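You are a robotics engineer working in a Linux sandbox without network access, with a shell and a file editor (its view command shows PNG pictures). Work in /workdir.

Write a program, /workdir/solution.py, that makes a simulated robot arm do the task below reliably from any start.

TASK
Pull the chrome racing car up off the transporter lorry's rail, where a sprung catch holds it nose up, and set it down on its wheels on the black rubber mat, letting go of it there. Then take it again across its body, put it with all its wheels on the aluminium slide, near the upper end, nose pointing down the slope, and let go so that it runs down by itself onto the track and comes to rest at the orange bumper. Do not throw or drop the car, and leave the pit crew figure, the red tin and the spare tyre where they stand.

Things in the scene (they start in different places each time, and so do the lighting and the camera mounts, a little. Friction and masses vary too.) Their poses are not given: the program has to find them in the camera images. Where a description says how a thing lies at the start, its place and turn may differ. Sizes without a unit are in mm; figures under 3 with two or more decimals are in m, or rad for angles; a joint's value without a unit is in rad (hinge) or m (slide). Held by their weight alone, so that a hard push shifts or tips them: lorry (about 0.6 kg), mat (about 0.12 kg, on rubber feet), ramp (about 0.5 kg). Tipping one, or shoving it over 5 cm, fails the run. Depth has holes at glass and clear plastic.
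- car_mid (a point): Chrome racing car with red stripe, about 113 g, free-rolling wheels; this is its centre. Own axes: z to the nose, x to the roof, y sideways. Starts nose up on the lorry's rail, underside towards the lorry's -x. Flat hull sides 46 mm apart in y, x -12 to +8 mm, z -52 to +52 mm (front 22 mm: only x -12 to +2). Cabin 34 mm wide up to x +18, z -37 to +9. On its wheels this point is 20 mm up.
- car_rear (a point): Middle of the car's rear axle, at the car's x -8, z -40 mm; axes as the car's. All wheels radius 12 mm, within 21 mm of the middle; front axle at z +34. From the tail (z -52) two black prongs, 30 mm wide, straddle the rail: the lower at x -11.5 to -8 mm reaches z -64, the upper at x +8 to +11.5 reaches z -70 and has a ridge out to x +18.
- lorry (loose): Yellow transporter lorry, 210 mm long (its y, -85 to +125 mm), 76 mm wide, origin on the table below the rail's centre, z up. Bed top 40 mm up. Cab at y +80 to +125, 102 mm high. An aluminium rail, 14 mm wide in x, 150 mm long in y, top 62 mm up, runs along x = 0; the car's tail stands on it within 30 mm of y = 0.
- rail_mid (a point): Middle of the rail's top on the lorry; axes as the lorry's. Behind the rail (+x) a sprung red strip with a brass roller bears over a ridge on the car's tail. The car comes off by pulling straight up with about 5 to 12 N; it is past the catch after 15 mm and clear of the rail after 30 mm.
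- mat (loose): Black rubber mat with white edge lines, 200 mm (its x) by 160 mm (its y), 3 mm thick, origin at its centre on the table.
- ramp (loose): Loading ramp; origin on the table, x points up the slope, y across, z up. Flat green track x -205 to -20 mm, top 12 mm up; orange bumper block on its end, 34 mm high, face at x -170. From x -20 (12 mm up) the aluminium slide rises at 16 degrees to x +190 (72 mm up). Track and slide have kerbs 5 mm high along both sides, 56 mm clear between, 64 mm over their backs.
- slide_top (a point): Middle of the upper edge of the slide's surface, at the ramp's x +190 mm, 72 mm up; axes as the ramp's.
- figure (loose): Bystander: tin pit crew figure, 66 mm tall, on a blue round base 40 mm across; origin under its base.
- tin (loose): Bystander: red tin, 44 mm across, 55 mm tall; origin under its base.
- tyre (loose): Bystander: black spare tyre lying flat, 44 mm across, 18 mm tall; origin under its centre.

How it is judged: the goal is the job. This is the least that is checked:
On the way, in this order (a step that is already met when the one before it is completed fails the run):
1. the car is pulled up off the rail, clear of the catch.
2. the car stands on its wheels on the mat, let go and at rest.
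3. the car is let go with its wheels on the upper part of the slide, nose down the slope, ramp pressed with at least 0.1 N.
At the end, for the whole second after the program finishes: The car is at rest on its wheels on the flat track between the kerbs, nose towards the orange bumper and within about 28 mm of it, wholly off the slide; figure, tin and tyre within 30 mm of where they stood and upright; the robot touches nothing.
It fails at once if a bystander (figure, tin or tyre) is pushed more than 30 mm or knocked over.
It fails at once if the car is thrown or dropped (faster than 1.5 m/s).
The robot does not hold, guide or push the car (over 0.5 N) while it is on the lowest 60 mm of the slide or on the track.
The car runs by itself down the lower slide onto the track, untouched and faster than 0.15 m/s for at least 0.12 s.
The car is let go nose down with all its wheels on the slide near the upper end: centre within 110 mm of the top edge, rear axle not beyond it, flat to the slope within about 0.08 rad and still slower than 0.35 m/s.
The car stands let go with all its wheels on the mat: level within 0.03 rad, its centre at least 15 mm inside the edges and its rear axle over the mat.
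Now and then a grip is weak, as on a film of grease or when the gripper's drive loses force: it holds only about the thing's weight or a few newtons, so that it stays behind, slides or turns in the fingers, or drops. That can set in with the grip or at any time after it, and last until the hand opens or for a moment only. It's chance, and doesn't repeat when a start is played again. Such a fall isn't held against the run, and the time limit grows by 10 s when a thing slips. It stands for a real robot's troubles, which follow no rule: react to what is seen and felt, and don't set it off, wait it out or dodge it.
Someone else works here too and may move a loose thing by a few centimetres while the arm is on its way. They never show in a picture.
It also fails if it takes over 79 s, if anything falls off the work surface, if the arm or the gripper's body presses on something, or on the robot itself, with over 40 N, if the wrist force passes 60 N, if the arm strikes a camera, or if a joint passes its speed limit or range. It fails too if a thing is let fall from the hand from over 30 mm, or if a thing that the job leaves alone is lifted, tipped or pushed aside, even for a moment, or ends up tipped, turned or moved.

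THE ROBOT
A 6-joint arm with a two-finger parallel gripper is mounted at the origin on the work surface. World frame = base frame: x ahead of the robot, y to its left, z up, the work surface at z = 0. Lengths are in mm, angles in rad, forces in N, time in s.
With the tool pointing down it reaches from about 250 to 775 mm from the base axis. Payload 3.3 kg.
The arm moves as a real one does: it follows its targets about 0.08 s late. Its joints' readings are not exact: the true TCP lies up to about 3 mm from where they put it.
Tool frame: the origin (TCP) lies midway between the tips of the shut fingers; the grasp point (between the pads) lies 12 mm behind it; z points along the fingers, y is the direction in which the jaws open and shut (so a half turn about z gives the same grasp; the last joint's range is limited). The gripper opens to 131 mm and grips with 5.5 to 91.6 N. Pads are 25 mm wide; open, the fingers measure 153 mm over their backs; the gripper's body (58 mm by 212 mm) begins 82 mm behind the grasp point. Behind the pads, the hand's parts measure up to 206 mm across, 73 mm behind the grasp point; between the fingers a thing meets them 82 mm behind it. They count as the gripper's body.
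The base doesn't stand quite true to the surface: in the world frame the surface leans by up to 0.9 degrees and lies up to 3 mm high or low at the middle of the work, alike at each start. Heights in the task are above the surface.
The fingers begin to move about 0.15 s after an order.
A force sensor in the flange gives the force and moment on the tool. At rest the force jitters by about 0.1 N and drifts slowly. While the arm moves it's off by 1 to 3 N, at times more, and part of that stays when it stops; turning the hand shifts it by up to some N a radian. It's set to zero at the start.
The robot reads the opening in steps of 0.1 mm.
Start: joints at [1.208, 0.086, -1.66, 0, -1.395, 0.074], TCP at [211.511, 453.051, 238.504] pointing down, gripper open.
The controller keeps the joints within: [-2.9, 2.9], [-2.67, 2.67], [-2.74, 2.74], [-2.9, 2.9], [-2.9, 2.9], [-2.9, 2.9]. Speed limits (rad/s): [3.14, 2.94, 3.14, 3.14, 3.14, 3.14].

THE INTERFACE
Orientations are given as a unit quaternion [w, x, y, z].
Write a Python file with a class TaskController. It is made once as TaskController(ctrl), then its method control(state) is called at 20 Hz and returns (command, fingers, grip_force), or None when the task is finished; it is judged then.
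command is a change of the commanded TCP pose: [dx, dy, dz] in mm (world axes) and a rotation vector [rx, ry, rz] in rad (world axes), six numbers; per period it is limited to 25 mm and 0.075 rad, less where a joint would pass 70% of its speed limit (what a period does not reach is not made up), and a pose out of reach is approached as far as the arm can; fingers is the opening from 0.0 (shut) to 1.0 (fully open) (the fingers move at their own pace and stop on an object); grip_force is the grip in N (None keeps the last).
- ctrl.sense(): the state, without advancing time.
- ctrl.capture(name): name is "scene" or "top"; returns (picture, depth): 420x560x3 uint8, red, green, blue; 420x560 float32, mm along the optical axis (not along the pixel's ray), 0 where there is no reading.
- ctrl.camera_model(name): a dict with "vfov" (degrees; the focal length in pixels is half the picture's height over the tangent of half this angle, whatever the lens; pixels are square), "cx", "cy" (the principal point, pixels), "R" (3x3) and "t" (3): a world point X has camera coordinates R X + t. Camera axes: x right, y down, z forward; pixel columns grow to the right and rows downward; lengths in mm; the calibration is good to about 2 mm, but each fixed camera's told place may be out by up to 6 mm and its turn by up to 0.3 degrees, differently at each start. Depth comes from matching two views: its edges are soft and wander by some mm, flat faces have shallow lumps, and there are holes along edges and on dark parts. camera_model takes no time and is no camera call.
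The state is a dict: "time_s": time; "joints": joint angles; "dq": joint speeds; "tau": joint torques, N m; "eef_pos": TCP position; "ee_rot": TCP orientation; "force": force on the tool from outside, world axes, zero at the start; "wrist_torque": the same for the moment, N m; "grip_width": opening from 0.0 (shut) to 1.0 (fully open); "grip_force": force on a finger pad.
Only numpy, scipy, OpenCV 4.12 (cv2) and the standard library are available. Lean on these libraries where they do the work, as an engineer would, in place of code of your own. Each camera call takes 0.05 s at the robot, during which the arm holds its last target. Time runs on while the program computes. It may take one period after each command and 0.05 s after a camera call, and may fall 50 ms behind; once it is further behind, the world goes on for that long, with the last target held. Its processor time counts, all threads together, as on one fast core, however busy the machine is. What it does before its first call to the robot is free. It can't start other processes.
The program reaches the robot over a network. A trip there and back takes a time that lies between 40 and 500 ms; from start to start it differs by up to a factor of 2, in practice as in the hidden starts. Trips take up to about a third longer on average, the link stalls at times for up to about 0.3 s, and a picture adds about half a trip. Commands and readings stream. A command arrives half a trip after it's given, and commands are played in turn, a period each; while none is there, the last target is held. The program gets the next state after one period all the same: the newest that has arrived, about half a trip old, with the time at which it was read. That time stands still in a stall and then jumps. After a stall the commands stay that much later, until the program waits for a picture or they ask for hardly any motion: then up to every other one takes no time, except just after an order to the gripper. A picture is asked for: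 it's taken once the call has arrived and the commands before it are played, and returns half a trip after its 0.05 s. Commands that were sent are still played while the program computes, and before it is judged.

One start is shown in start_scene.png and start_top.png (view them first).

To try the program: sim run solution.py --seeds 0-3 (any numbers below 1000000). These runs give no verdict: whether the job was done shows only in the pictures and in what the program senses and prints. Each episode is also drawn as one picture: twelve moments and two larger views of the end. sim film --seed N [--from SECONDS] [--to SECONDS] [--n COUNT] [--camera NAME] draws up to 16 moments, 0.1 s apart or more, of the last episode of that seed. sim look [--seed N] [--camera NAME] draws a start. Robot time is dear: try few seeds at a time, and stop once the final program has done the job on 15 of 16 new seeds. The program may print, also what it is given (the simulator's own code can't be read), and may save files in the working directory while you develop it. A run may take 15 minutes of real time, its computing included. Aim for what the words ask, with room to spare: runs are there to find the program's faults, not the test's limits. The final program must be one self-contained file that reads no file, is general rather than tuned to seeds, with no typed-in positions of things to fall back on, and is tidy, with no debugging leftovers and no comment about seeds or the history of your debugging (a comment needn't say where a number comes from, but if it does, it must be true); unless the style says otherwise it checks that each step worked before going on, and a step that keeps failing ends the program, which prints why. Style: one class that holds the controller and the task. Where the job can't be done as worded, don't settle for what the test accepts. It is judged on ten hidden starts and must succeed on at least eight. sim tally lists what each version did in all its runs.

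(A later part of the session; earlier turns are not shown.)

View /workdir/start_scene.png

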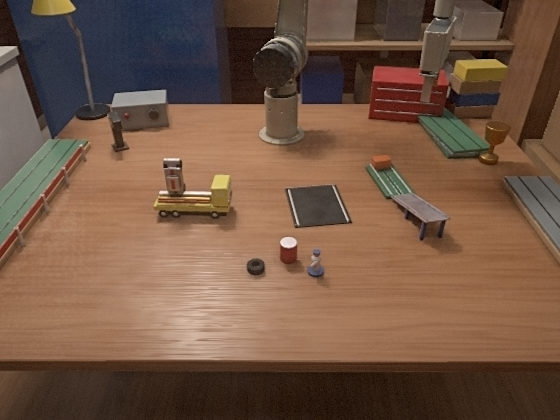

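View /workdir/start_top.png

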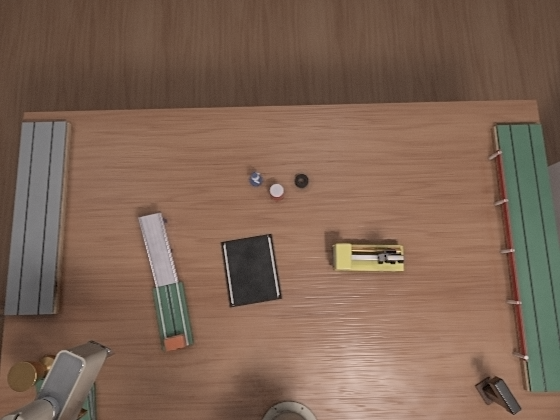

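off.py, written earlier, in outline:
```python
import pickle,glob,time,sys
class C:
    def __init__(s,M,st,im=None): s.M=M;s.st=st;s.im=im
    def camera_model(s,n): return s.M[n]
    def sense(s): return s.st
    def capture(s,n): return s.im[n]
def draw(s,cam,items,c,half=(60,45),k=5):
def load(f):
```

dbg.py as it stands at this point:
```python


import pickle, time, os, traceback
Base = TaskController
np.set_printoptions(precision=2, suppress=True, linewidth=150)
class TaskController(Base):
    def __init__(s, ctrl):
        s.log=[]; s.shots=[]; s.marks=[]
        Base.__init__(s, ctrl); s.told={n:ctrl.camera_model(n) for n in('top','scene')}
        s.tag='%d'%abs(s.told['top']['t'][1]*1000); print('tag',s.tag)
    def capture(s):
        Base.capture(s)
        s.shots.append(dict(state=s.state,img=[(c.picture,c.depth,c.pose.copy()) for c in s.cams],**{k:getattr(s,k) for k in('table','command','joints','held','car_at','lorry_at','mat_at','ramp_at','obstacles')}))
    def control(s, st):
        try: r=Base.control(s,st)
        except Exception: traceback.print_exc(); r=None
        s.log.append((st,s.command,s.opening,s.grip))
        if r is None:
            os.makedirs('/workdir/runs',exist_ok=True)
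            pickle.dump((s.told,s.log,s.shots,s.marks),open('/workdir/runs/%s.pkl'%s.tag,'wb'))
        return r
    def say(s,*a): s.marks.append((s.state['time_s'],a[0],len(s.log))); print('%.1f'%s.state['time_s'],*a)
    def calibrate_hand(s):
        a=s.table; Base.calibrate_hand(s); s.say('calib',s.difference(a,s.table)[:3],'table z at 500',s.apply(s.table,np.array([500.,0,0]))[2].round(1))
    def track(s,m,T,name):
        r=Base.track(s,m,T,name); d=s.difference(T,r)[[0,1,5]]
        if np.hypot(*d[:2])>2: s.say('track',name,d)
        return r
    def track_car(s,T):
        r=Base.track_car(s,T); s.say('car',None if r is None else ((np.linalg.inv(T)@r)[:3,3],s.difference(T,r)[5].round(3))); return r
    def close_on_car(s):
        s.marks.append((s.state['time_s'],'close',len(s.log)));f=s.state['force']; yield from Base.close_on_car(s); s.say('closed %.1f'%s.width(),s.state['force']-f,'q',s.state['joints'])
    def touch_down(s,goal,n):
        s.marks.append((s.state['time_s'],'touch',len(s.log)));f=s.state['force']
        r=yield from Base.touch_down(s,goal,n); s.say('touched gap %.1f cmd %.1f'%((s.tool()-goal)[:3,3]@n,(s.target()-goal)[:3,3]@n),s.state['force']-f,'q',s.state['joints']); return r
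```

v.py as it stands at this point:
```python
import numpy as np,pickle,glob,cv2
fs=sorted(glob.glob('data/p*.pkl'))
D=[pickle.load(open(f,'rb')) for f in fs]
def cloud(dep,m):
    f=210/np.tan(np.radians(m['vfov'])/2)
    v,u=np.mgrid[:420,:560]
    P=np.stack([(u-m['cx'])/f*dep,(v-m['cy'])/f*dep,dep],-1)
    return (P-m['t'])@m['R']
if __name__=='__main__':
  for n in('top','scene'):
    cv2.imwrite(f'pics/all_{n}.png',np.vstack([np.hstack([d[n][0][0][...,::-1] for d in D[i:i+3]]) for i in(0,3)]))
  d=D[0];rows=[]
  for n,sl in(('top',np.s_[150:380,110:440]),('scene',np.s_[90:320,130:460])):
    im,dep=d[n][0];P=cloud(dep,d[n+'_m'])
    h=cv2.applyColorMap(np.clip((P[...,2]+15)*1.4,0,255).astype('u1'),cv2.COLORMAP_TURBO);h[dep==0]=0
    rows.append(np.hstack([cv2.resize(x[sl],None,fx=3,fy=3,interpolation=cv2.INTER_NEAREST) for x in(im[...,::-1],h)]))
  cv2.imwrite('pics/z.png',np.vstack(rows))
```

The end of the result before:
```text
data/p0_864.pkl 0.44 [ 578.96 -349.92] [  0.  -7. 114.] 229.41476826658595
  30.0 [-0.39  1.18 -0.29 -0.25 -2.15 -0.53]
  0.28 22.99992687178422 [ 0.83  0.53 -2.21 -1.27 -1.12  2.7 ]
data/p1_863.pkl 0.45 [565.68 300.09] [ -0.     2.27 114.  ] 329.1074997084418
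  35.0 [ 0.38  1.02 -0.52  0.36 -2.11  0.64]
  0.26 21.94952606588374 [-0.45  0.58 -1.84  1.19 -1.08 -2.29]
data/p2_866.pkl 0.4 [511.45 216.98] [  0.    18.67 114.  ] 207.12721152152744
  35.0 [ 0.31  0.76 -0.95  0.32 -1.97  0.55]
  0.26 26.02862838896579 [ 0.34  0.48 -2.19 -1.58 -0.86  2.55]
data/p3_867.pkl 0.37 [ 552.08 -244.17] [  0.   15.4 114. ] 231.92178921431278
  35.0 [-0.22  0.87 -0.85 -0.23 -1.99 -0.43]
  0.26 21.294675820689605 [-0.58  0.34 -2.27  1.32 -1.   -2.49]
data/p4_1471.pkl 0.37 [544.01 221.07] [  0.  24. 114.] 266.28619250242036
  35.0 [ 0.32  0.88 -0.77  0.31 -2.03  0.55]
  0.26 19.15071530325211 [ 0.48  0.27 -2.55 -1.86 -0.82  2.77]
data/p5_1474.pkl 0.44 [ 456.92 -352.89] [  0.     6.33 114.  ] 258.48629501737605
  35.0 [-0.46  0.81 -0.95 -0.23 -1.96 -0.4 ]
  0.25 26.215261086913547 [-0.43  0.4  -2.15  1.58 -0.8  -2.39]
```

```bash
cd /workdir; sim run dev.py --seeds 0-1 --film
```

```text
seed 0: ran (32.07 s, 0.68 s of it while the program computed)
  peaks (forces smoothed over 0.04 s; joint_speed as a share of its limit): {'wrist_N': 14.6, 'joint_speed': 0.54}
  printed:
    tag 629988
    3.3 calib [-0.76 -2.83 -8.22] table z at 500 0.3
    7.6 closed 45.7 [-0.4  -0.5   1.42] q [ 0.31  0.83 -1.05  0.3  -1.81  0.49]
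    15.6 touched gap 3.4 cmd 1.0 [-3.29 -2.53 14.29] q [ 0.33  0.49 -2.19 -1.6  -0.85  2.57]
    17.6 car (array([0.  , 3.99, 0.32]), np.float64(0.02))
    21.4 closed 45.7 [-0.31  0.17  1.3 ] q [-0.02  0.52 -1.61  0.01 -1.01  0.81]
    26.7 touched gap 3.1 cmd 1.5 [-5.05  1.58 14.95] q [-0.45  0.43 -1.63  0.2  -0.85 -0.66]
seed 1: ran (31.48 s, 0.56 s of it while the program computed)
  peaks (forces smoothed over 0.04 s; joint_speed as a share of its limit): {'wrist_N': 24.18, 'joint_speed': 0.53}
  printed:
    tag 632021
    3.2 calib [ 4.12 -7.1   0.24] table z at 500 -1.4
    7.5 closed 45.7 [0.66 0.26 0.31] q [-0.22  0.95 -0.91 -0.23 -1.85 -0.4 ]
    15.1 touched gap 6.5 cmd 4.5 [-3.49  1.51 17.27] q [-0.59  0.33 -2.26  1.31 -1.01 -2.47]
    17.2 car (array([-0.  , -0.96, -1.5 ]), np.float64(0.01))
    21.1 closed 45.7 [ 0.6  -1.77  0.52] q [ 0.13  0.22 -2.01  0.02 -0.9  -0.76]
    26.2 touched gap 4.0 cmd 2.5 [-5.53 -0.91 17.26] q [ 0.7   0.28 -1.88 -0.25 -0.78  0.9 ]
seed 0 drawn, picture: /workdir/pics/film_9_0.png
seed 1 drawn, picture: /workdir/pics/film_9_1.png
2 run
```

View /workdir/pics/film_9_0.png

```bash
cd /workdir; cat > show.py <<'E'
from off import *
s=load('runs/%s.pkl'%sys.argv[1]);R=[]
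idx=[int(a) for a in sys.argv[2:]] or range(2,len(s.shots))
for i in idx:
    at(s,i);T=s.car_at if s.held is None else s.tool()@s.held
    R.append(np.hstack([draw(s,c,[(s.car,T),(s.ramp,s.ramp_at)],T[:3,3],(48,36),5) for c in s.cams]));cv2.putText(R[-1],'%d %.1f'%(i,s.state['time_s']),(5,20),0,.7,(255,255,255),2)
if len(R)%2: R.append(R[0]*0)
cv2.imwrite('pics/z.png',np.vstack([np.hstack(R[i:i+2]) for i in range(0,len(R),2)]))
E
cat > tr.py <<'E'
from off import *
s=load('runs/%s.pkl'%sys.argv[1]);a,b=map(float,sys.argv[2:4]);k=int(sys.argv[4]) if len(sys.argv)>4 else 1
for st,cmd,o,g in s.log[::k]:
    if a<=st['time_s']<=b: print('%.2f'%st['time_s'],'z %.1f'%st['eef_pos'][2],'cmd %.1f'%cmd[2,3],st['force'],(st['wrist_torque']*1000).round(),'w %.1f'%(st['grip_width']*131),'g %.1f'%st['grip_force'])
E
python3 show.py 629988; python3 tr.py 632021 6.4 9.3; echo; python3 tr.py 632021 13.6 15.9;echo; python3 tr.py 632021 24.9 27.5
```

View /workdir/pics/z.png

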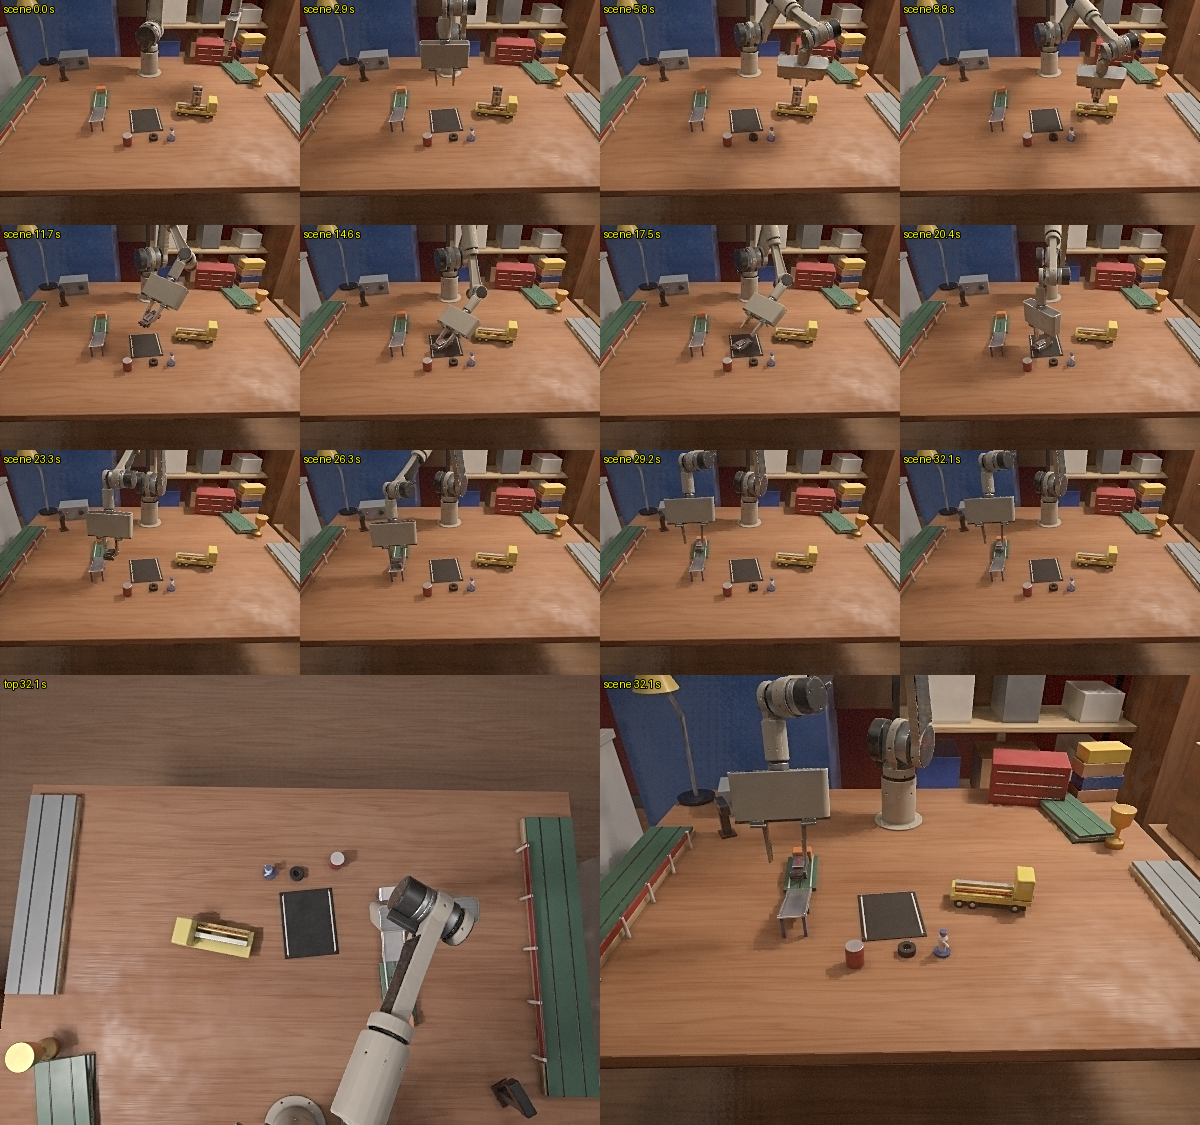

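```text
6.40 z 129.4 cmd 109.5 [-1.21  0.89  1.24] [ 122. -725.   -1.] w 70.0 g 0.0
6.45 z 124.6 cmd 104.9 [-0.61 -0.13  0.21] [ 119. -727.  -10.] w 70.0 g 0.0
6.49 z 120.6 cmd 101.1 [-0.83 -0.59  0.06] [ 120. -733.  -12.] w 70.0 g 0.0
6.54 z 115.7 cmd 98.7 [-1.3   0.66  0.56] [ 120. -727.  -19.] w 70.0 g 0.0
6.60 z 110.0 cmd 97.6 [-1.15  0.12  0.05] [ 131. -724.   -1.] w 70.0 g 0.0
6.64 z 106.1 cmd 97.3 [-1.35 -0.28  0.47] [ 128. -750.  -17.] w 70.0 g 0.0
6.69 z 102.0 cmd 97.3 [-1.83 -0.73  0.89] [ 142. -760.   -3.] w 70.0 g 0.0
6.75 z 98.6 cmd 97.3 [-0.94 -0.25  0.02] [ 109. -766.   -4.] w 70.0 g 0.0
6.80 z 97.3 cmd 97.3 [-1.32  0.23 -0.8 ] [ 127. -768.  -26.] w 70.0 g 0.0
6.84 z 97.0 cmd 97.3 [-1.18  0.2  -0.07] [ 136. -757.   12.] w 70.0 g 0.0
6.89 z 97.0 cmd 97.3 [-1.14 -0.04  0.36] [ 133. -751.  -10.] w 70.0 g 0.0
6.95 z 97.0 cmd 97.3 [-1.07  0.33  0.43] [ 132. -741.    2.] w 69.1 g 0.0
7.00 z 97.0 cmd 97.3 [-0.88  0.19  0.58] [ 137. -733.  -12.] w 62.0 g 0.0
7.05 z 97.0 cmd 97.3 [-0.67 -0.11  0.38] [ 135. -735.   -5.] w 52.0 g 0.0
7.10 z 97.0 cmd 97.3 [-1.2  -0.55  1.05] [  47. -614.   30.] w 45.8 g 12.0
7.15 z 97.0 cmd 97.3 [-1.02 -0.31  1.36] [  59. -641.   26.] w 45.8 g 12.0
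7.20 z 97.0 cmd 97.3 [-1.18 -0.47  1.28] [  46. -614.   25.] w 45.8 g 12.0
7.25 z 97.0 cmd 97.3 [-1.27 -0.36  1.24] [  42. -639.   26.] w 45.8 g 12.0
7.30 z 97.0 cmd 97.3 [-1.2  -0.41  0.98] [  53. -621.   37.] w 45.8 g 12.0
7.35 z 97.0 cmd 97.3 [-1.29 -0.53  1.11] [  57. -628.   22.] w 45.7 g 45.0
7.40 z 97.0 cmd 97.3 [-0.91 -0.36  1.22] [  32. -631.   25.] w 45.7 g 45.0
7.44 z 97.0 cmd 97.3 [-1.3  -0.47  1.4 ] [  37. -616.   22.] w 45.7 g 45.0
7.50 z 97.0 cmd 97.3 [-1.18 -0.21  1.4 ] [  39. -616.   28.] w 45.7 g 45.0
7.54 z 97.0 cmd 97.4 [-1.18 -0.47  1.19] [  41. -623.   33.] w 45.7 g 45.0
7.60 z 97.0 cmd 97.9 [-1.05 -0.3   1.32] [  26. -634.   44.] w 45.7 g 45.0
7.65 z 97.0 cmd 99.0 [-1.06 -0.41  1.21] [  40. -635.   40.] w 45.7 g 45.0
7.70 z 97.0 cmd 100.6 [-1.02 -0.52  1.24] [  44. -629.   42.] w 45.7 g 45.0
7.75 z 97.0 cmd 102.6 [-1.16 -0.63  1.36] [  39. -621.   30.] w 45.7 g 45.0
7.79 z 97.0 cmd 104.8 [-1.22 -0.52  1.19] [  51. -624.   37.] w 45.7 g 45.0
7.85 z 97.1 cmd 106.9 [-1.36  0.36 -0.72] [ 165. -867.  -13.] w 45.7 g 45.0
7.89 z 97.6 cmd 109.0 [-1.46 -0.05 -1.56] [ 188. -834.  -31.] w 45.7 g 45.0
7.94 z 99.0 cmd 111.2 [-1.17 -0.67 -2.95] [  202. -1320.   -71.] w 45.7 g 45.0
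8.00 z 101.7 cmd 113.3 [-0.33 -0.24 -3.57] [  116. -1466.    47.] w 45.7 g 45.0
8.05 z 104.7 cmd 115.4 [-2.09 -0.51 -2.01] [-115. -864.  114.] w 45.7 g 45.0
8.10 z 108.0 cmd 117.6 [-2.94 -1.28  1.19] [ -41. -530.   87.] w 45.7 g 45.0
8.15 z 110.8 cmd 119.7 [-0.88 -0.68 -0.24] [ 124. -831.    2.] w 45.7 g 45.0
8.19 z 112.9 cmd 121.8 [-1.08  0.72 -1.05] [ 156. -837.    5.] w 45.7 g 45.0
8.25 z 115.6 cmd 124.0 [-1.89  0.12 -0.92] [ 144. -833.   -8.] w 45.7 g 45.0
8.29 z 117.3 cmd 126.0 [-1.81  0.18 -0.1 ] [ 149. -852.  -12.] w 45.7 g 45.0
8.35 z 119.8 cmd 127.6 [-1.59 -0.05 -0.92] [ 161. -856.  -23.] w 45.7 g 45.0
8.39 z 121.6 cmd 128.7 [-1.18 -0.14 -0.6 ] [ 161. -850.  -13.] w 45.7 g 45.0
8.45 z 124.1 cmd 129.2 [-0.66  0.18 -1.23] [ 149. -843.  -23.] w 45.7 g 45.0
8.49 z 125.8 cmd 129.3 [-0.76  0.19 -1.03] [ 144. -844.   -5.] w 45.7 g 45.0
8.55 z 127.9 cmd 129.7 [-1.35  0.37 -0.36] [ 155. -830.   -4.] w 45.7 g 45.0
8.59 z 129.0 cmd 131.3 [-1.27  0.22 -0.65] [ 135. -833.   -8.] w 45.7 g 45.0
8.65 z 129.8 cmd 134.8 [-1.36  0.1  -0.6 ] [ 158. -836.  -15.] w 45.7 g 45.0
8.70 z 130.0 cmd 140.2 [-1.34  0.02 -0.81] [ 157. -841.  -26.] w 45.7 g 45.0
8.75 z 130.2 cmd 146.8 [-0.96  0.01 -1.25] [ 151. -869.   15.] w 45.7 g 45.0
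8.79 z 131.1 cmd 153.8 [-0.92  0.22 -2.03] [ 163. -915.   -6.] w 45.7 g 45.0
8.85 z 134.2 cmd 160.8 [-0.97 -0.47 -2.04] [ 173. -910.  -25.] w 45.7 g 45.0
8.89 z 138.3 cmd 167.8 [-1.73 -0.71 -2.79] [ 179. -911.   -9.] w 45.7 g 45.0
8.95 z 146.0 cmd 174.4 [-1.85  0.14 -2.17] [ 166. -878.   -7.] w 45.7 g 45.0
8.99 z 152.4 cmd 179.8 [-1.27 -0.46 -1.35] [ 148. -854.  -17.] w 45.7 g 45.0
9.05 z 161.5 cmd 183.3 [-0.06 -0.12 -1.1 ] [ 154. -860.  -10.] w 45.7 g 45.0
9.10 z 168.9 cmd 184.9 [-1.42 -0.68 -0.61] [ 152. -834.   -0.] w 45.7 g 45.0
9.14 z 174.7 cmd 185.3 [-1.26  0.41  0.44] [ 152. -807.  -10.] w 45.7 g 45.0
9.20 z 181.2 cmd 185.3 [-0.63  0.32  0.97] [ 156. -780.  -11.] w 45.7 g 45.0
9.25 z 184.9 cmd 185.3 [-0.57  0.3   0.75] [ 138. -773.   -8.] w 45.7 g 45.0
9.30 z 186.6 cmd 185.3 [-0.92  0.5   0.28] [ 148. -795.   12.] w 45.8 g 12.1

13.65 z 49.0 cmd 35.1 [-1.26 -1.05 -2.85] [-913.  782.   15.] w 45.7 g 45.0
13.69 z 48.2 cmd 31.4 [-1.25 -1.26 -2.55] [-902.  748.   26.] w 45.7 g 45.0
13.74 z 45.9 cmd 28.5 [-0.74 -1.59 -1.71] [-907.  753.  -17.] w 45.7 g 45.0
13.80 z 41.4 cmd 26.6 [-0.81 -2.22 -2.85] [-932.  769.  -10.] w 45.7 g 45.0
13.84 z 37.5 cmd 25.7 [-1.12 -1.36 -3.9 ] [-959.  800.   -9.] w 45.7 g 45.0
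13.90 z 32.2 cmd 25.5 [-1.11 -1.3  -3.49] [-995.  820.   15.] w 45.7 g 45.0
13.95 z 28.5 cmd 25.5 [-1.96 -0.89 -3.87] [-1000.   837.    17.] w 45.7 g 45.0
14.00 z 26.8 cmd 25.5 [-3.82 -0.74 13.51] [ 960. -268.  375.] w 45.7 g 45.0
14.05 z 26.3 cmd 25.5 [-5.17  0.96 14.35] [1201. -131.  652.] w 45.7 g 45.0
14.09 z 26.1 cmd 25.5 [-5.36  1.1  14.77] [1223. -179.  627.] w 45.7 g 45.0
14.14 z 26.1 cmd 25.5 [-5.59  1.3  14.69] [1275. -154.  669.] w 45.7 g 45.0
14.19 z 26.1 cmd 25.5 [-5.46  1.39 14.89] [1281. -145.  688.] w 45.7 g 45.0
14.25 z 26.1 cmd 25.5 [-5.42  1.54 14.75] [1278. -162.  671.] w 45.7 g 45.0
14.29 z 26.1 cmd 25.5 [-5.2   1.79 14.79] [1278. -161.  672.] w 45.7 g 45.0
14.34 z 26.1 cmd 25.5 [-5.5   1.62 14.7 ] [1282. -159.  684.] w 45.7 g 45.0
14.40 z 26.1 cmd 25.5 [-5.38  1.51 14.66] [1277. -150.  672.] w 45.7 g 45.0
14.45 z 26.1 cmd 25.0 [-5.72  1.37 14.78] [1279. -156.  681.] w 45.7 g 45.0
14.50 z 26.1 cmd 24.5 [-5.47  1.62 14.49] [1298. -163.  675.] w 45.7 g 45.0
14.55 z 26.1 cmd 24.0 [-5.45  1.43 14.62] [1276. -152.  690.] w 45.7 g 45.0
14.60 z 26.1 cmd 23.5 [-5.52  1.79 14.58] [1327. -113.  719.] w 45.7 g 45.0
14.65 z 26.1 cmd 23.0 [-6.77  1.75 14.93] [1384.   56.  858.] w 45.7 g 45.0
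14.70 z 26.0 cmd 23.0 [-6.68  1.59 17.84] [1698. -218.  853.] w 45.7 g 45.0
14.75 z 25.9 cmd 23.0 [-7.94  1.69 21.46] [2318. -526. 1062.] w 45.7 g 45.0
14.79 z 25.7 cmd 23.0 [-1.93 -2.19  4.98] [980. -34. 361.] w 45.9 g 7.9
14.85 z 25.3 cmd 23.0 [-4.69  0.55 14.05] [1511. -532.  494.] w 45.9 g 8.0
14.89 z 25.1 cmd 23.0 [-4.48  0.24 13.12] [1451. -550.  482.] w 45.9 g 8.0
14.95 z 25.0 cmd 23.0 [-5.    0.55 13.92] [1589. -562.  535.] w 45.9 g 8.0
15.00 z 25.0 cmd 23.0 [-5.    0.54 13.83] [1568. -563.  537.] w 45.9 g 8.0
15.04 z 25.0 cmd 23.0 [-4.92  0.62 13.97] [1579. -563.  522.] w 45.9 g 8.0
15.09 z 25.0 cmd 23.0 [-5.08  0.5  14.06] [1572. -543.  514.] w 45.9 g 8.0
15.15 z 25.0 cmd 23.0 [-5.16  0.47 13.72] [1565. -565.  526.] w 45.9 g 8.0
15.19 z 25.0 cmd 23.0 [-5.17  0.52 13.83] [1564. -544.  524.] w 45.9 g 8.0
15.25 z 25.0 cmd 23.0 [-5.06  0.72 13.76] [1572. -555.  534.] w 45.9 g 8.0
15.29 z 25.0 cmd 23.0 [-4.93  0.45 14.  ] [1570. -555.  523.] w 45.9 g 8.0
15.34 z 24.8 cmd 23.0 [-0.41  0.05 -2.06] [-717.  618.   37.] w 46.2 g 0.2
15.40 z 24.0 cmd 23.0 [-1.61 -0.84 -2.43] [-849.  741.   45.] w 53.9 g 0.0
15.45 z 23.8 cmd 23.0 [-1.19 -1.44 -1.84] [-821.  661.  -11.] w 63.2 g 0.0
15.50 z 23.8 cmd 23.0 [-1.28 -1.33 -2.07] [-822.  671.  -21.] w 67.7 g 0.0
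15.53 z 23.8 cmd 23.0 [-1.36 -1.17 -2.07] [-828.  682.   -2.] w 68.8 g 0.0
15.53 z 23.8 cmd 23.0 [-1.36 -1.17 -2.07] [-828.  682.   -2.] w 68.8 g 0.0
15.65 z 23.7 cmd 23.0 [-1.46 -1.18 -2.17] [-820.  691.  -10.] w 70.0 g 0.0
15.70 z 23.6 cmd 23.0 [-1.56 -1.53 -2.29] [-826.  691.   23.] w 70.0 g 0.0
15.74 z 23.5 cmd 23.3 [-1.6  -0.84 -2.18] [-831.  686.   10.] w 70.0 g 0.0
15.80 z 23.5 cmd 24.7 [-1.42 -1.07 -2.32] [-834.  683.    6.] w 70.0 g 0.0
15.85 z 23.5 cmd 27.7 [-1.53 -0.96 -1.87] [-823.  688.    9.] w 70.0 g 0.0
15.88 z 23.5 cmd 32.4 [-1.72 -1.1  -2.05] [-825.  682.   -3.] w 70.0 g 0.0

24.94 z 73.8 cmd 72.7 [-3.71  0.24 -2.36] [ 12. 446.  -9.] w 45.8 g 24.3
24.98 z 72.8 cmd 72.7 [-3.84 -0.22 -2.41] [  7. 453. -33.] w 45.8 g 24.3
25.04 z 72.4 cmd 72.7 [-4.03 -0.13 -1.24] [  2. 434. -22.] w 45.8 g 24.3
25.09 z 72.4 cmd 72.7 [-3.42 -0.14 -1.17] [  6. 419. -22.] w 45.8 g 24.3
25.14 z 72.4 cmd 72.7 [-3.64 -0.01 -1.22] [  7. 417. -20.] w 45.8 g 24.3
25.19 z 72.5 cmd 72.7 [-3.54 -0.14 -1.32] [ -1. 426. -22.] w 45.8 g 24.3
25.24 z 72.4 cmd 72.7 [-3.63  0.01 -1.28] [ -3. 437. -15.] w 45.8 g 24.3
25.28 z 72.5 cmd 72.7 [-3.44  0.07 -1.27] [  9. 436. -17.] w 45.8 g 24.3
25.34 z 72.4 cmd 72.7 [-3.72  0.11 -1.29] [ -2. 433. -20.] w 45.8 g 24.3
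25.38 z 72.4 cmd 72.2 [-3.7  -0.02 -1.2 ] [  6. 431. -20.] w 45.8 g 24.3
25.43 z 72.5 cmd 71.7 [-3.58  0.1  -1.06] [ -9. 422. -33.] w 45.8 g 24.3
25.49 z 72.5 cmd 71.2 [-3.79  0.06 -1.4 ] [ -1. 424. -21.] w 45.8 g 24.3
25.54 z 72.4 cmd 70.7 [-3.76 -0.06 -1.31] [  9. 431. -17.] w 45.8 g 24.3
25.59 z 72.5 cmd 70.3 [-3.99  0.21 -1.15] [  8. 418. -19.] w 45.8 g 24.3
25.64 z 72.6 cmd 69.8 [-3.7  -0.19 -1.35] [  6. 427. -15.] w 45.8 g 24.3
25.69 z 72.7 cmd 69.3 [-3.53  0.16 -1.34] [ -8. 423. -25.] w 45.8 g 24.3
25.74 z 72.5 cmd 68.8 [-3.68 -0.24 -1.26] [  4. 410. -23.] w 45.8 g 24.3
25.78 z 72.2 cmd 68.3 [-3.88  0.11 -1.18] [ -7. 420. -21.] w 45.8 g 24.3
25.83 z 71.5 cmd 68.3 [-4.34 -0.12  0.52] [-16. 423. -28.] w 45.8 g 24.3
25.89 z 70.8 cmd 68.3 [-4.74  0.02  2.03] [-75. 385. -75.] w 45.8 g 24.3
25.93 z 70.3 cmd 68.3 [-4.03 -0.07  1.03] [-70. 361. -43.] w 45.9 g 8.1
25.99 z 69.9 cmd 68.3 [-9.54 -0.57 16.18] [-39. 558. -88.] w 45.9 g 8.0
26.03 z 70.0 cmd 68.3 [-9.49 -0.84 15.98] [-142.  577. -116.] w 45.9 g 8.0
26.09 z 70.0 cmd 68.3 [-9.38 -0.9  15.72] [-129.  596. -107.] w 45.9 g 8.0
26.13 z 70.0 cmd 68.3 [-9.44 -0.77 15.42] [-109.  581. -117.] w 45.9 g 8.0
26.18 z 70.0 cmd 68.3 [-9.27 -0.71 15.53] [-119.  575. -108.] w 45.9 g 8.0
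26.23 z 70.0 cmd 68.3 [-9.13 -1.09 15.6 ] [-124.  584. -101.] w 45.9 g 8.0
26.29 z 70.0 cmd 68.3 [-9.28 -0.75 15.56] [-121.  585. -112.] w 45.9 g 8.0
26.34 z 70.0 cmd 68.3 [-9.26 -0.63 15.77] [-121.  582. -116.] w 45.9 g 8.0
26.38 z 70.0 cmd 68.3 [-9.48 -0.76 15.76] [-127.  576. -108.] w 45.9 g 8.0
26.43 z 70.0 cmd 68.3 [-9.33 -1.   15.47] [-107.  581. -115.] w 45.9 g 8.0
26.49 z 70.0 cmd 68.3 [-9.31 -0.86 15.49] [-132.  578. -113.] w 45.9 g 8.0
26.80 z 70.0 cmd 68.3 [-9.53 -0.96 15.68] [-112.  577. -101.] w 45.9 g 8.0
26.80 z 70.0 cmd 68.3 [-9.53 -0.96 15.68] [-112.  577. -101.] w 45.9 g 8.0
26.98 z 70.0 cmd 68.3 [-9.36 -0.78 15.69] [-128.  585. -126.] w 45.9 g 8.0
27.03 z 70.0 cmd 68.3 [-9.39 -0.7  15.59] [-122.  580. -110.] w 45.9 g 8.0
27.08 z 70.0 cmd 68.3 [-9.26 -0.99 15.51] [-129.  582. -109.] w 45.9 g 8.0
27.12 z 70.0 cmd 68.3 [-9.46 -1.   15.5 ] [-114.  585. -106.] w 45.9 g 8.0
27.18 z 70.0 cmd 68.3 [-9.28 -0.84 15.63] [-134.  581. -118.] w 45.9 g 8.0
27.23 z 69.8 cmd 68.3 [-3.2   0.37  0.86] [ 63. 279.  -4.] w 49.7 g 0.0
27.27 z 69.5 cmd 68.3 [-3.67  0.09 -0.13] [ 21. 331.  -6.] w 57.0 g 0.0
27.33 z 69.2 cmd 68.3 [-3.9  -0.31 -0.63] [ -3. 385. -27.] w 66.7 g 0.0
27.38 z 69.1 cmd 68.3 [-3.98 -0.05 -0.52] [ 16. 376. -26.] w 68.6 g 0.0
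27.43 z 69.0 cmd 68.3 [-3.99 -0.12 -0.67] [ -2. 378. -21.] w 69.6 g 0.0
27.48 z 69.0 cmd 68.3 [-3.84 -0.03 -0.54] [ 17. 359. -22.] w 69.8 g 0.0
```

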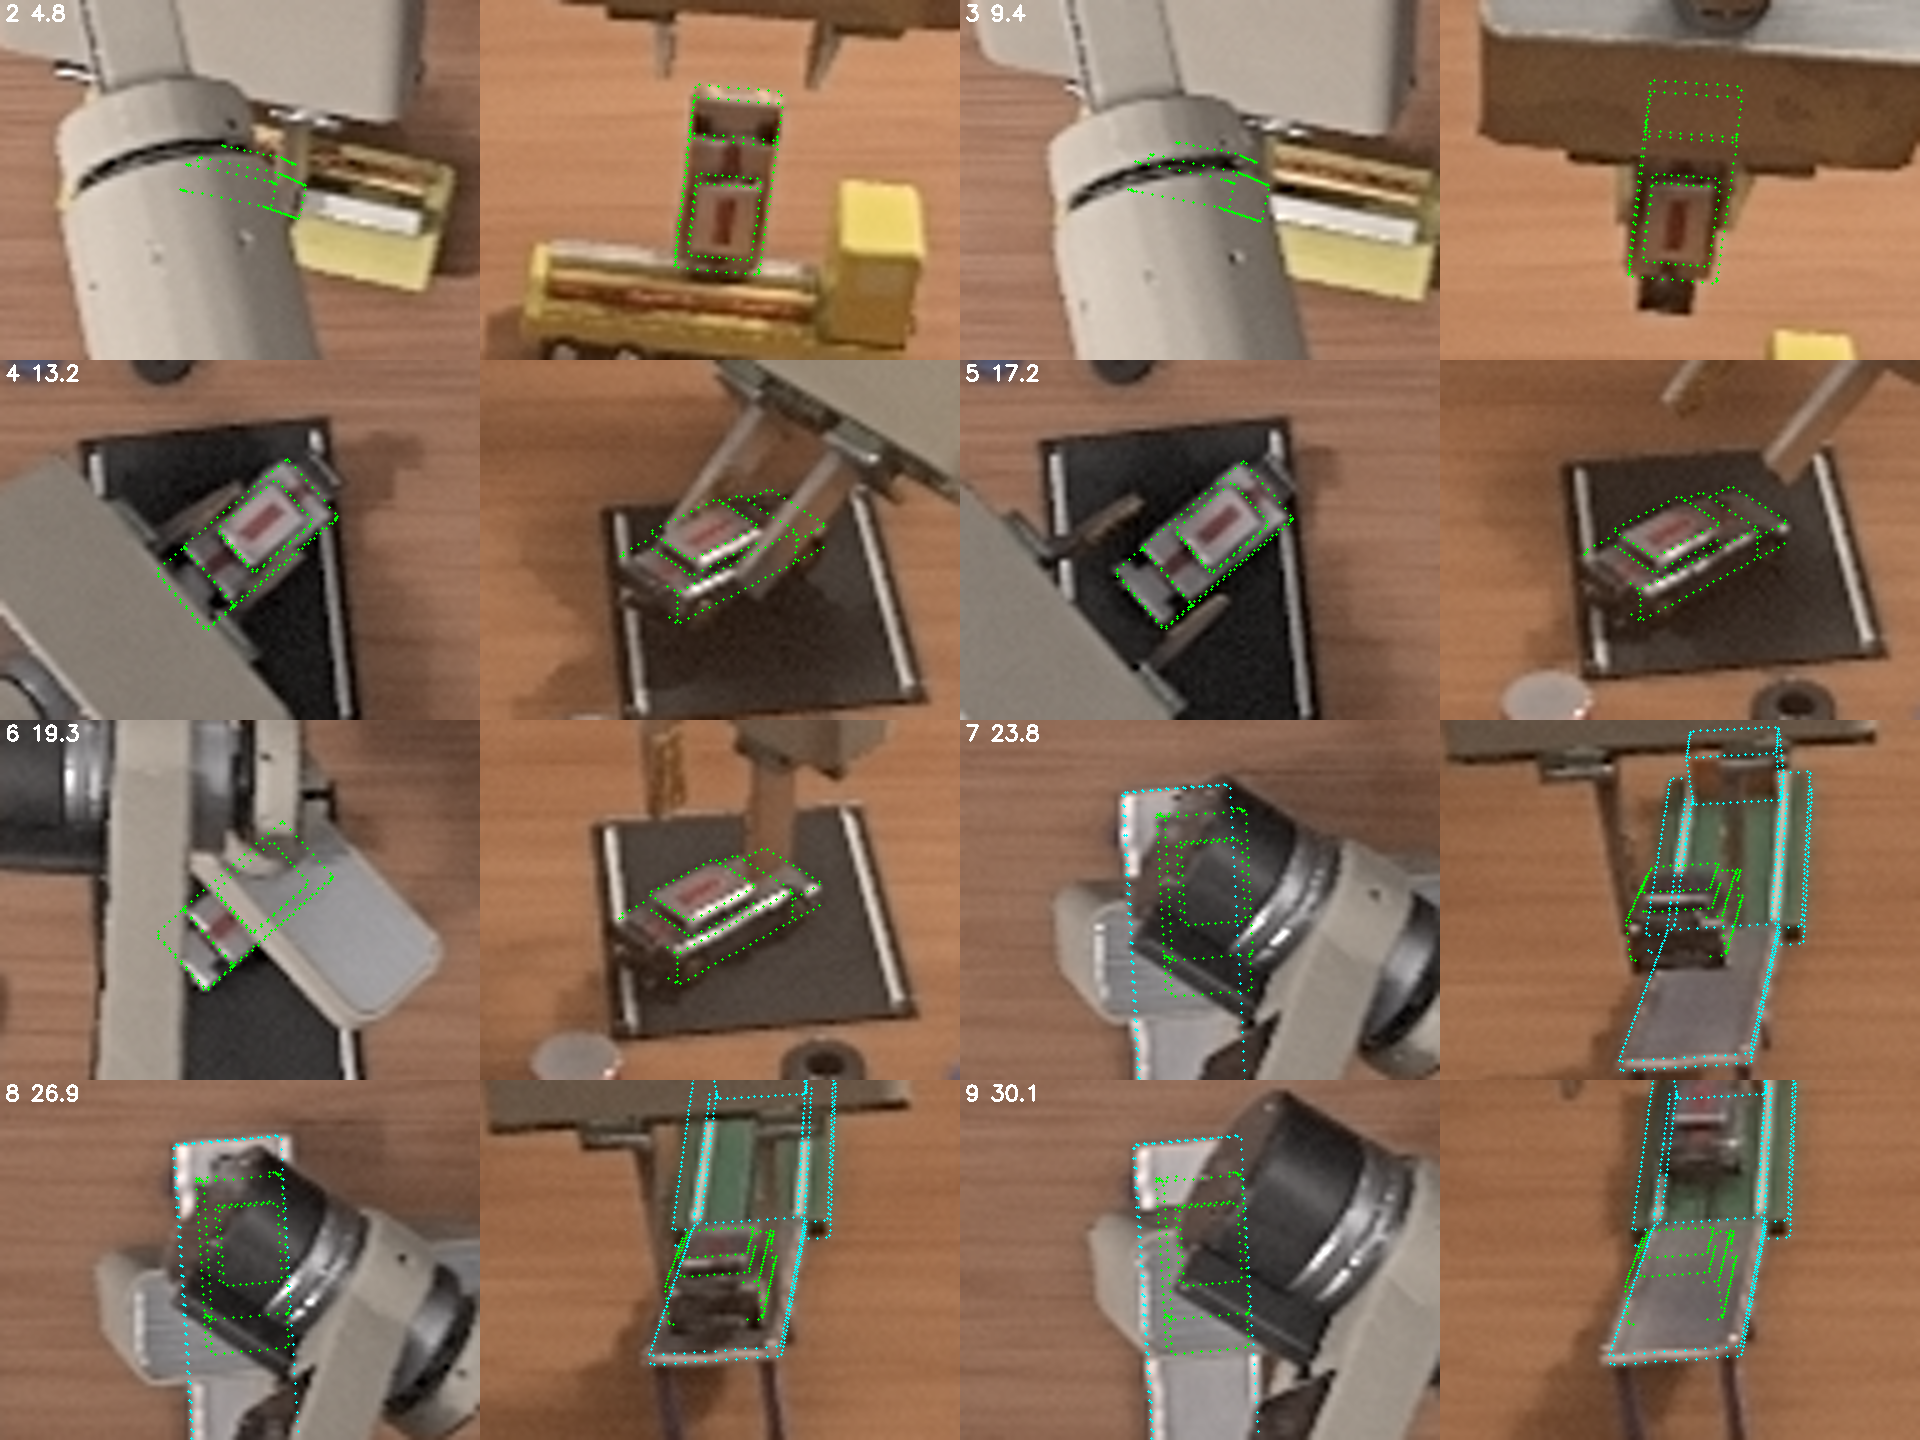

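```bash
cd /workdir; export OMP_NUM_THREADS=1 OPENBLAS_NUM_THREADS=1; cat > g.py <<'E'
from off import *
for tag in sys.argv[1:]:
  s=load('runs/%s.pkl'%tag);last=-9;o=[]
  for st,cmd,op,g in s.log:
    if abs(st['grip_force']-last)>1.5: last=st['grip_force'];o.append('%.2f:%.0f/%.0f(%.1f)'%(st['time_s'],last,g,st['grip_width']*131))
  print(tag,' '.join(o))
E
python3 g.py 629988 632021; python3 tr.py 629988 7.5 8.6; python3 show.py 632021
cat > ih.py <<'E'
from off import *
for tag in sys.argv[1:]:
  s=load('runs/%s.pkl'%tag)
  for i in range(2,len(s.shots)):
    at(s,i);tool=s.tool();parts=s.robot_parts()[:2]
    h=s.fit_edges(s.hand,s.fit_depth(s.hand,tool,[X,Z],10)[0],[Y],6,cams=[s.scene])[0]
    o=[i,'hand',(np.linalg.inv(tool)@h)[:3,3]]
    if s.held is not None:
        T=tool@s.held;rel=lambda A:np.r_[(np.linalg.inv(T)@A)[:3,3],Rotation.from_matrix((np.linalg.inv(T)@A)[:3,:3]).as_rotvec()[1]]
        A=s.fit_edges(s.car,T,[Y],6,parts)[0];B=s.fit_depth(s.car,A,[X,Z,RY],15,parts+s.furniture())[0];Cc,q=s.fit_edges(s.car,A,[X,Z,RY],6,parts)
        o+=['depth',rel(B),'edge',rel(Cc),round(q,2),[round(s.agreement(s.car,x,parts)) for x in(T,B,Cc)]]
    print(*o)
E
python3 ih.py 629988 632021
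```

View /workdir/pics/z.png

```text
629988 0.00:0/45(131.0) 7.11:12/12(45.9) 7.36:45/45(45.7) 15.27:8/8(45.9) 15.82:0/8(49.7) 21.00:12/12(45.9) 21.25:45/45(45.7) 26.43:8/8(45.9) 27.76:0/8(49.7)
632021 0.00:0/45(131.0) 7.10:12/12(45.8) 7.35:45/45(45.7) 9.30:12/45(45.8) 9.35:8/45(45.9) 9.40:45/45(45.7) 14.79:8/8(45.9) 15.34:0/8(46.2) 20.63:12/12(45.8) 20.88:45/45(45.7) 21.23:27/45(45.8) 21.28:25/45(45.8) 25.93:8/8(45.9) 27.23:0/8(49.7)
7.51 z 103.1 cmd 103.5 [ 2.59 -4.1  -1.7 ] [-336. -776.   77.] w 45.7 g 45.0
7.56 z 103.1 cmd 103.6 [ 2.91 -4.37 -1.5 ] [-326. -772.   54.] w 45.7 g 45.0
7.61 z 103.2 cmd 104.1 [ 2.86 -4.23 -1.49] [-334. -770.   73.] w 45.7 g 45.0
7.66 z 103.1 cmd 105.2 [ 2.88 -4.09 -1.51] [-326. -756.   73.] w 45.7 g 45.0
7.71 z 103.1 cmd 106.8 [ 2.76 -4.29 -1.43] [-333. -764.   69.] w 45.7 g 45.0
7.76 z 103.1 cmd 108.8 [ 2.93 -4.16 -1.62] [-345. -770.   77.] w 45.7 g 45.0
7.81 z 103.3 cmd 111.0 [ 2.75 -3.85 -4.3 ] [ -317. -1014.    33.] w 45.7 g 45.0
7.86 z 103.7 cmd 113.1 [ 1.2  -4.16 -5.57] [-359. -855.   57.] w 45.7 g 45.0
7.91 z 104.9 cmd 115.2 [ 1.71 -2.9  -5.37] [ -233. -1025.   -41.] w 45.7 g 45.0
7.96 z 106.8 cmd 117.4 [ 2.57 -3.6  -8.  ] [ -324. -1474.    69.] w 45.7 g 45.0
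8.01 z 109.7 cmd 119.5 [ 2.91 -3.79 -5.72] [ -239. -1299.  -105.] w 45.7 g 45.0
8.06 z 112.9 cmd 121.6 [ 2.27 -2.07 -3.3 ] [  54. -743. -187.] w 45.7 g 45.0
8.11 z 115.9 cmd 123.8 [ 2.77 -4.48 -3.46] [-349. -998.   60.] w 45.7 g 45.0
8.16 z 118.5 cmd 125.9 [ 2.43 -4.39 -3.97] [ -335. -1022.    31.] w 45.7 g 45.0
8.21 z 120.8 cmd 128.0 [ 1.93 -3.8  -3.38] [ -324. -1007.    34.] w 45.7 g 45.0
8.26 z 122.9 cmd 130.2 [ 3.19 -4.41 -4.01] [-318. -994.   34.] w 45.7 g 45.0
8.31 z 125.0 cmd 132.2 [ 2.37 -4.41 -3.9 ] [-325. -991.   38.] w 45.7 g 45.0
8.36 z 127.2 cmd 133.8 [ 2.45 -5.13 -4.  ] [ -329. -1004.    21.] w 45.7 g 45.0
8.41 z 129.3 cmd 134.9 [ 2.38 -4.15 -3.9 ] [ -306. -1006.    22.] w 45.7 g 45.0
8.46 z 131.4 cmd 135.4 [ 2.45 -3.92 -3.76] [ -309. -1001.    25.] w 45.7 g 45.0
8.51 z 133.3 cmd 135.5 [ 2.65 -3.12 -3.98] [ -324. -1004.    18.] w 45.7 g 45.0
8.56 z 134.9 cmd 135.9 [ 2.71 -4.02 -3.56] [-317. -979.   20.] w 45.7 g 45.0
2 hand [1.08 0.7  0.35]
3 hand [1.76 1.5  1.33] depth [-5.03 -3.   -1.61  0.01] edge [-0.   -3.    1.5   0.07] 0.41 [80, 183, 118]
4 hand [-1.96 -9.   -0.01] depth [-2.18  5.    2.97  0.02] edge [-1.5   5.    1.5   0.02] 0.4 [336, 378, 351]
5 hand [-2.29 -3.    0.01]
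6 hand [-0.11  6.    0.33]
7 hand [-2.01 -0.9   1.76] depth [-1.27 -1.5   3.92  0.03] edge [-4.5  -1.5   3.   -0.06] 0.28 [38, 111, 111]
8 hand [-2.9  -1.5   1.53] depth [ 3.4  -0.5   7.67  0.06] edge [-1.5  -0.5  -1.5  -0.04] 0.24 [32, 64, 20]
9 hand [-2.   -1.1   1.71]
2 hand [ 2.4  -4.5  -0.74]
3 hand [ 4.06 -3.9   1.15] depth [-3.96  1.1  -6.59 -0.03] edge [-1.51  1.1  -2.7  -0.03] 0.41 [130, 230, 190]
4 hand [-3.61  7.6   0.02] depth [-8.57 -1.5   0.38 -0.05] edge [-6.   -1.5  -3.   -0.02] 0.45 [155, 466, 428]
5 hand [-4.64  5.5   2.52]
6 hand [-0.51  0.    0.62]
7 hand [-2.84  2.1   0.43] depth [-0.08  1.5   8.62  0.01] edge [ 0.36  1.5   2.37 -0.03] 0.33 [59, 135, 62]
8 hand [-3.16  2.5   0.44] depth [-0.55  1.5   5.04  0.  ] edge [-3.    1.5   0.   -0.08] 0.33 [137, 186, 151]
9 hand [-0.   0.9  0.5]
```

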